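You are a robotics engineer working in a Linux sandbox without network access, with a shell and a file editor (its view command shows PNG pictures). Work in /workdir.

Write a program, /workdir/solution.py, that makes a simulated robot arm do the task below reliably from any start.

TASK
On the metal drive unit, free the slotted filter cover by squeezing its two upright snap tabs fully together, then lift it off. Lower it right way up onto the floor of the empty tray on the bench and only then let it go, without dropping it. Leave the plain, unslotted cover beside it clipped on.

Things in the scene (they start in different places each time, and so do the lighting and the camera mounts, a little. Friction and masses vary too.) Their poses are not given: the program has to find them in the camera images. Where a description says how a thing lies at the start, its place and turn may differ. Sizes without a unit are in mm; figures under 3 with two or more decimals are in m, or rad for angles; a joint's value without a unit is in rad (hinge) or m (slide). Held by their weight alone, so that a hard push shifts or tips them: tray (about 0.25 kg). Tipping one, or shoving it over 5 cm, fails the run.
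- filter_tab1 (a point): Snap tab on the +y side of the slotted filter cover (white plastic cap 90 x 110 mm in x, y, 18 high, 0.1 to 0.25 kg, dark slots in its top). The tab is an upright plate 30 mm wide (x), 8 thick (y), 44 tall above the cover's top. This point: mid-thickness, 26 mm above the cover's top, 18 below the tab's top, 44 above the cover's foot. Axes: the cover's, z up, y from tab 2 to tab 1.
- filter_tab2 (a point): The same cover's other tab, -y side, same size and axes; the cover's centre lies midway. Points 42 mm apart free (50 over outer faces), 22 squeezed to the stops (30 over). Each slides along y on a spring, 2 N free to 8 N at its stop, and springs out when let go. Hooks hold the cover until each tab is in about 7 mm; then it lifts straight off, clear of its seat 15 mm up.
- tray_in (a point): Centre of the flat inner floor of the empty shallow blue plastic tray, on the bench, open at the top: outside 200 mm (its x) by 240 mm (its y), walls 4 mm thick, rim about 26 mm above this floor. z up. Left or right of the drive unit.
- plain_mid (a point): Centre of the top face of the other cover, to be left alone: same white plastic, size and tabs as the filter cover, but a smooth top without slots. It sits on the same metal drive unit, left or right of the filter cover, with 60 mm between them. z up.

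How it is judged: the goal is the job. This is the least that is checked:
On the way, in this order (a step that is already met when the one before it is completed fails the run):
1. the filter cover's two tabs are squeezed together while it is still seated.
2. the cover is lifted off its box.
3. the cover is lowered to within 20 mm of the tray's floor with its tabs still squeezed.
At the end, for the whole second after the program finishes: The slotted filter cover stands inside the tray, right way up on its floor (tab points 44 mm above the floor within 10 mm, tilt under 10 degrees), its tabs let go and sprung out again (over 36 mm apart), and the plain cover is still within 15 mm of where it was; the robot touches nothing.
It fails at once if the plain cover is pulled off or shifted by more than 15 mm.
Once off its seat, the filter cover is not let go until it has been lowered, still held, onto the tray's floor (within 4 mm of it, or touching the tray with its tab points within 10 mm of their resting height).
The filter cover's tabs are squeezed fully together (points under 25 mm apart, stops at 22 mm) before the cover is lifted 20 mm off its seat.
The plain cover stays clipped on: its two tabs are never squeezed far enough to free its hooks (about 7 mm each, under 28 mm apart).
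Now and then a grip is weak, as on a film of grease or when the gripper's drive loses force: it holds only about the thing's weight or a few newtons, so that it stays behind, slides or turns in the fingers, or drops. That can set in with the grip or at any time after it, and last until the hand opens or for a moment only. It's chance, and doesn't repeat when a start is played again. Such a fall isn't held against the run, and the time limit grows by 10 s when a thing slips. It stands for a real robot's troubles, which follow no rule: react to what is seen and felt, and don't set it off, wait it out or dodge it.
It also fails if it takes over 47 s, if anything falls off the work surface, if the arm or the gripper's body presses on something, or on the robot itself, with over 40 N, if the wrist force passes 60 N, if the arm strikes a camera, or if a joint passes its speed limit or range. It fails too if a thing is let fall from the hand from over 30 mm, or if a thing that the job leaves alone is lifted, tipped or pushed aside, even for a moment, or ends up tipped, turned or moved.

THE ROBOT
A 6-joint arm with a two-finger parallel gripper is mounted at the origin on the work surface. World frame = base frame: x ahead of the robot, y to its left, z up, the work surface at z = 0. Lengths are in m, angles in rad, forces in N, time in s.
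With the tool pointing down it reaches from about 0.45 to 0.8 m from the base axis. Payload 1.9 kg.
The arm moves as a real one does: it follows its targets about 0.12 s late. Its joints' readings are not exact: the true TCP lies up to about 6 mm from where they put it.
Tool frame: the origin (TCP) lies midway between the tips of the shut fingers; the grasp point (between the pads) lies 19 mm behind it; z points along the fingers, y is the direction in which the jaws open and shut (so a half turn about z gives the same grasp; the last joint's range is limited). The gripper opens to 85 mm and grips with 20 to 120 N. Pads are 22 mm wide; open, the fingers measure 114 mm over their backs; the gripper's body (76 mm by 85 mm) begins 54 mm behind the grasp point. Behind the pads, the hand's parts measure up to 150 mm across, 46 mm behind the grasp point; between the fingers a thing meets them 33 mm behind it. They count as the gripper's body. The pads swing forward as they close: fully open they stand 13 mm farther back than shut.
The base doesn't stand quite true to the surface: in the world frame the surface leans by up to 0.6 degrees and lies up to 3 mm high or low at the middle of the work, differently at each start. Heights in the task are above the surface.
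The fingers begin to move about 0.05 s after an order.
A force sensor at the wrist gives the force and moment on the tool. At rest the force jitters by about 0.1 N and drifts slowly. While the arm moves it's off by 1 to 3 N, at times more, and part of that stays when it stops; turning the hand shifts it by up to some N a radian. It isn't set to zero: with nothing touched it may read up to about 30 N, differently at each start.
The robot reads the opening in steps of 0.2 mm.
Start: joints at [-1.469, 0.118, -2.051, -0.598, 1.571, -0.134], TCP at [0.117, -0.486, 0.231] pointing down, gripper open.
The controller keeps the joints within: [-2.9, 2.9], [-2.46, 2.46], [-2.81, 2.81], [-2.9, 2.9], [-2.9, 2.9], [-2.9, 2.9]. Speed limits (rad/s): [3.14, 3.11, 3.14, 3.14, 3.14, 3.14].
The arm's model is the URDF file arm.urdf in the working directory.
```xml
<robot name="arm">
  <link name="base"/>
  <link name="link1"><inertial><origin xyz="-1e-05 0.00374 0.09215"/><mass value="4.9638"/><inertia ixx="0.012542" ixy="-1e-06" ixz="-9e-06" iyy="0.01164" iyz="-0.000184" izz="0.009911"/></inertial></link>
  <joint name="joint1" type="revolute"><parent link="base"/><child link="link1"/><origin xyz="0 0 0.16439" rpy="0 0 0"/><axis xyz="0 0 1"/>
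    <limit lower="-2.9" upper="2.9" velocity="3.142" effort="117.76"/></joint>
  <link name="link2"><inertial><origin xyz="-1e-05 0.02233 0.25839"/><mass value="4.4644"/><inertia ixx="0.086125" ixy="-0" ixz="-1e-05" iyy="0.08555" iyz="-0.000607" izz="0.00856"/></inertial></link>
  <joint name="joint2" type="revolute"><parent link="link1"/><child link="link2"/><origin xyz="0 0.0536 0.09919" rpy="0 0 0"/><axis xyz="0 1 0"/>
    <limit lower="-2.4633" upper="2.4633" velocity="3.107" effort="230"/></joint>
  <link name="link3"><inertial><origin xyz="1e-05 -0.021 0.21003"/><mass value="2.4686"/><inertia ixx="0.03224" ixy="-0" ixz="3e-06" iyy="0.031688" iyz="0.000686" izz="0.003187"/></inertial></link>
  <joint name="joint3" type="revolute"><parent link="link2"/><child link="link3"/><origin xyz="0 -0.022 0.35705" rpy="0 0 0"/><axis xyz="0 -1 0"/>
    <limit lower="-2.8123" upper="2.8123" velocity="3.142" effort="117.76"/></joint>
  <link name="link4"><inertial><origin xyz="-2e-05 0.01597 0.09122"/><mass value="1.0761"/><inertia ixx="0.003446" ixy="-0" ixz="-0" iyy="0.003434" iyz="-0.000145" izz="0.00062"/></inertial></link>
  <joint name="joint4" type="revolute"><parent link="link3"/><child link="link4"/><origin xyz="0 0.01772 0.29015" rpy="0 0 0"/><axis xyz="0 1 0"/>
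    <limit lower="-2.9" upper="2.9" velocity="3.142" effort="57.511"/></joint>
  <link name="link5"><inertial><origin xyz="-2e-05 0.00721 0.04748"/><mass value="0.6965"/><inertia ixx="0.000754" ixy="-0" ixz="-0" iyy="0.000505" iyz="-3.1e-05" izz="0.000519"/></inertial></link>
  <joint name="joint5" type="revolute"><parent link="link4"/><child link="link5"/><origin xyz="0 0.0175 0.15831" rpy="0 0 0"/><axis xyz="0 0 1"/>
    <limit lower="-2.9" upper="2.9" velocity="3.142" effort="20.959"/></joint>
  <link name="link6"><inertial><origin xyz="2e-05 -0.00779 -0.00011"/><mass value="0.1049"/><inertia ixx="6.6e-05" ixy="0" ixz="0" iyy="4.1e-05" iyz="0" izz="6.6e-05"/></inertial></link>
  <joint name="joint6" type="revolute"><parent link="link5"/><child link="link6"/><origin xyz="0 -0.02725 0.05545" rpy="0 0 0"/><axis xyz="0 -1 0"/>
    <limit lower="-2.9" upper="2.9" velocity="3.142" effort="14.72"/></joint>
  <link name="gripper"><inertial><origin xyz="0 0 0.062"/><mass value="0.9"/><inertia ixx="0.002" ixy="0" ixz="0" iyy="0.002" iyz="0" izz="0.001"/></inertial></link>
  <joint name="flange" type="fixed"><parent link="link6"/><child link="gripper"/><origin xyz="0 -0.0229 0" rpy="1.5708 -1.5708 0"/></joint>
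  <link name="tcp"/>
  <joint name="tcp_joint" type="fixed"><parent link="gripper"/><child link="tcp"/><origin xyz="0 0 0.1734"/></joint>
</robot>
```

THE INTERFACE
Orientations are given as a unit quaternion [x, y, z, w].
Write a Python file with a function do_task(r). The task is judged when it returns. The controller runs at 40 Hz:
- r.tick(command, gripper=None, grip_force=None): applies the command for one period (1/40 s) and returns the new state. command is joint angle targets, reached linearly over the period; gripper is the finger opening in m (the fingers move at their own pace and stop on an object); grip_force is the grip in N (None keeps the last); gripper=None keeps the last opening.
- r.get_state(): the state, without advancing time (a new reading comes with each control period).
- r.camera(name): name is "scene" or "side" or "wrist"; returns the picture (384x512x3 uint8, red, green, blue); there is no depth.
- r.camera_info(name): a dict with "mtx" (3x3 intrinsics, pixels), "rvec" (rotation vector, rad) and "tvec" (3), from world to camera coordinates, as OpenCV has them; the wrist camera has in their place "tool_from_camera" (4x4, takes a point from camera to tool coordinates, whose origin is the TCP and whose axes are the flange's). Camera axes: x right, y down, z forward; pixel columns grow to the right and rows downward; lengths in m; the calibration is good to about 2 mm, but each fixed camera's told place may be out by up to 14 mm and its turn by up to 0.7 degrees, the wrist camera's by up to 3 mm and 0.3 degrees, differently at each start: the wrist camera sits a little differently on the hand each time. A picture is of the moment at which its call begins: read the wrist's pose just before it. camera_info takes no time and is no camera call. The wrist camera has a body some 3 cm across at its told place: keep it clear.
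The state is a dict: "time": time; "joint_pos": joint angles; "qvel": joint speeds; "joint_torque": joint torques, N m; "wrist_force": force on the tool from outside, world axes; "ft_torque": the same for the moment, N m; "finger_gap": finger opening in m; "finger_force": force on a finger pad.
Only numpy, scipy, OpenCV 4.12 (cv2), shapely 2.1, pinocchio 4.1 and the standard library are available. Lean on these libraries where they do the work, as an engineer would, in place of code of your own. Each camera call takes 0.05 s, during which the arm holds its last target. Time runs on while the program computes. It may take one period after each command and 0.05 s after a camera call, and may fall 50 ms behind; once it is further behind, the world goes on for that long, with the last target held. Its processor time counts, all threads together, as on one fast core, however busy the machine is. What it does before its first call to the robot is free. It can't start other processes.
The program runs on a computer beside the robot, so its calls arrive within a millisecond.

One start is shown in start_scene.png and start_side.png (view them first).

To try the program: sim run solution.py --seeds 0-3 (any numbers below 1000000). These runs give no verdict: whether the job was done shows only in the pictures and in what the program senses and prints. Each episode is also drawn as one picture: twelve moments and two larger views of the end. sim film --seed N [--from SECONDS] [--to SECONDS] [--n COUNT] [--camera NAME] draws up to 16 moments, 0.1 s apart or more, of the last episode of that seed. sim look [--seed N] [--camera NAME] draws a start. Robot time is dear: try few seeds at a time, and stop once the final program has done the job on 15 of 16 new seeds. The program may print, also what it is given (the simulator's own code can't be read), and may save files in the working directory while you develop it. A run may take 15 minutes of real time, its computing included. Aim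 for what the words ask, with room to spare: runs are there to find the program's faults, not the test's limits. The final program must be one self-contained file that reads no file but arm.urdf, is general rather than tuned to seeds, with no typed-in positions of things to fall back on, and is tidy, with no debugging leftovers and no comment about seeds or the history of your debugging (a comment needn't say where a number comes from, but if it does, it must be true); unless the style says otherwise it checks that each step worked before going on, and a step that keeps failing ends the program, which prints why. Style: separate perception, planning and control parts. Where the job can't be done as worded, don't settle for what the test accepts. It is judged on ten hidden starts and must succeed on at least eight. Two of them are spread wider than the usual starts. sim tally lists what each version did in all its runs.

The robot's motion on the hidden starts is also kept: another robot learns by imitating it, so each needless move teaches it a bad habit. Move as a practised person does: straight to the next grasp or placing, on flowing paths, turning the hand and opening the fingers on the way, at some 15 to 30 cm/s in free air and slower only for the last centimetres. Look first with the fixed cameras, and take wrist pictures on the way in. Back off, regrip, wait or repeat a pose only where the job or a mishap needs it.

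View /workdir/start_scene.png

View /workdir/start_side.png

```bash
cd /workdir; ls -la; cat arm.urdf | head -50; sim --help; nproc; python3 -c "import matplotlib; print('mpl')"
```

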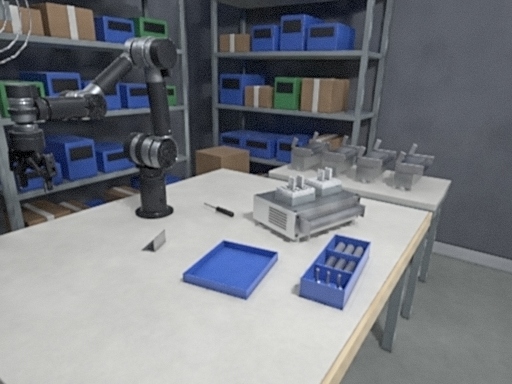

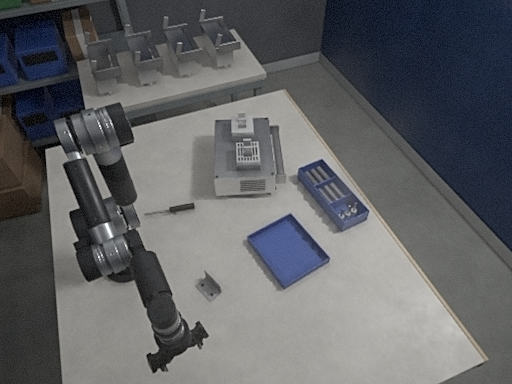

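```text
total 596
drwxr-xr-x  3 agent agent   4096 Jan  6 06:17 .
drwxr-xr-x 23 root  root    4096 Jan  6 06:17 ..
-rw-r--r--  1 agent agent   3038 Jan  1  1970 arm.urdf
drwxr-xr-x  2 agent agent   4096 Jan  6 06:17 pics
-rw-r--r--  1 agent agent 288363 Jan  1  1970 start_scene.png
-rw-r--r--  1 agent agent 299798 Jan  1  1970 start_side.png
<robot name="arm">
  <link name="base"/>
  <link name="link1"><inertial><origin xyz="-1e-05 0.00374 0.09215"/><mass value="4.9638"/><inertia ixx="0.012542" ixy="-1e-06" ixz="-9e-06" iyy="0.01164" iyz="-0.000184" izz="0.009911"/></inertial></link>
  <joint name="joint1" type="revolute"><parent link="base"/><child link="link1"/><origin xyz="0 0 0.16439" rpy="0 0 0"/><axis xyz="0 0 1"/>
    <limit lower="-2.9" upper="2.9" velocity="3.142" effort="117.76"/></joint>
  <link name="link2"><inertial><origin xyz="-1e-05 0.02233 0.25839"/><mass value="4.4644"/><inertia ixx="0.086125" ixy="-0" ixz="-1e-05" iyy="0.08555" iyz="-0.000607" izz="0.00856"/></inertial></link>
  <joint name="joint2" type="revolute"><parent link="link1"/><child link="link2"/><origin xyz="0 0.0536 0.09919" rpy="0 0 0"/><axis xyz="0 1 0"/>
    <limit lower="-2.4633" upper="2.4633" velocity="3.107" effort="230"/></joint>
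  <link name="link3"><inertial><origin xyz="1e-05 -0.021 0.21003"/><mass value="2.4686"/><inertia ixx="0.03224" ixy="-0" ixz="3e-06" iyy="0.031688" iyz="0.000686" izz="0.003187"/></inertial></link>
  <joint name="joint3" type="revolute"><parent link="link2"/><child link="link3"/><origin xyz="0 -0.022 0.35705" rpy="0 0 0"/><axis xyz="0 -1 0"/>
    <limit lower="-2.8123" upper="2.8123" velocity="3.142" effort="117.76"/></joint>
  <link name="link4"><inertial><origin xyz="-2e-05 0.01597 0.09122"/><mass value="1.0761"/><inertia ixx="0.003446" ixy="-0" ixz="-0" iyy="0.003434" iyz="-0.000145" izz="0.00062"/></inertial></link>
  <joint name="joint4" type="revolute"><parent link="link3"/><child link="link4"/><origin xyz="0 0.01772 0.29015" rpy="0 0 0"/><axis xyz="0 1 0"/>
    <limit lower="-2.9" upper="2.9" velocity="3.142" effort="57.511"/></joint>
  <link name="link5"><inertial><origin xyz="-2e-05 0.00721 0.04748"/><mass value="0.6965"/><inertia ixx="0.000754" ixy="-0" ixz="-0" iyy="0.000505" iyz="-3.1e-05" izz="0.000519"/></inertial></link>
  <joint name="joint5" type="revolute"><parent link="link4"/><child link="link5"/><origin xyz="0 0.0175 0.15831" rpy="0 0 0"/><axis xyz="0 0 1"/>
    <limit lower="-2.9" upper="2.9" velocity="3.142" effort="20.959"/></joint>
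  <link name="link6"><inertial><origin xyz="2e-05 -0.00779 -0.00011"/><mass value="0.1049"/><inertia ixx="6.6e-05" ixy="0" ixz="0" iyy="4.1e-05" iyz="0" izz="6.6e-05"/></inertial></link>
  <joint name="joint6" type="revolute"><parent link="link5"/><child link="link6"/><origin xyz="0 -0.02725 0.05545" rpy="0 0 0"/><axis xyz="0 -1 0"/>
    <limit lower="-2.9" upper="2.9" velocity="3.142" effort="14.72"/></joint>
  <link name="gripper"><inertial><origin xyz="0 0 0.062"/><mass value="0.9"/><inertia ixx="0.002" ixy="0" ixz="0" iyy="0.002" iyz="0" izz="0.001"/></inertial></link>
  <joint name="flange" type="fixed"><parent link="link6"/><child link="gripper"/><origin xyz="0 -0.0229 0" rpy="1.5708 -1.5708 0"/></joint>
  <link name="tcp"/>
  <joint name="tcp_joint" type="fixed"><parent link="gripper"/><child link="tcp"/><origin xyz="0 0 0.1734"/></joint>
</robot>usage: sim [-h] {run,look,film,tally} ...

positional arguments:
  {run,look,film,tally}

options:
  -h, --help            show this help message and exit
4
Traceback (most recent call last):
  File "<string>", line 1, in <module>
    import matplotlib; print('mpl')
    ^^^^^^^^^^^^^^^^^
ModuleNotFoundError: No module named 'matplotlib'
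```

```bash
cd /workdir; sim run --help; sim look --help; sim film --help; sim tally; ls pics; for s in 1 2 3 4 5 6; do sim look --seed $s; done; ls pics
```

```text
usage: sim run [-h] [--seeds SEEDS] [--film] program

positional arguments:
  program

options:
  -h, --help     show this help message and exit
  --seeds SEEDS
  --film
usage: sim look [-h] [--seed SEED] [--camera CAMERA]

options:
  -h, --help       show this help message and exit
  --seed SEED
  --camera CAMERA
usage: sim film [-h] [--seed SEED] [--from START] [--to STOP] [--n N]
                [--camera CAMERA]

options:
  -h, --help       show this help message and exit
  --seed SEED
  --from START
  --to STOP
  --n N
  --camera CAMERA
no runs yet
picture: /workdir/pics/look_1.png
picture: /workdir/pics/look_2.png
picture: /workdir/pics/look_3.png
picture: /workdir/pics/look_4.png
picture: /workdir/pics/look_5.png
picture: /workdir/pics/look_6.png
look_1.png
look_2.png
look_3.png
look_4.png
look_5.png
look_6.png
```

View /workdir/pics/look_1.png

View /workdir/pics/look_2.png

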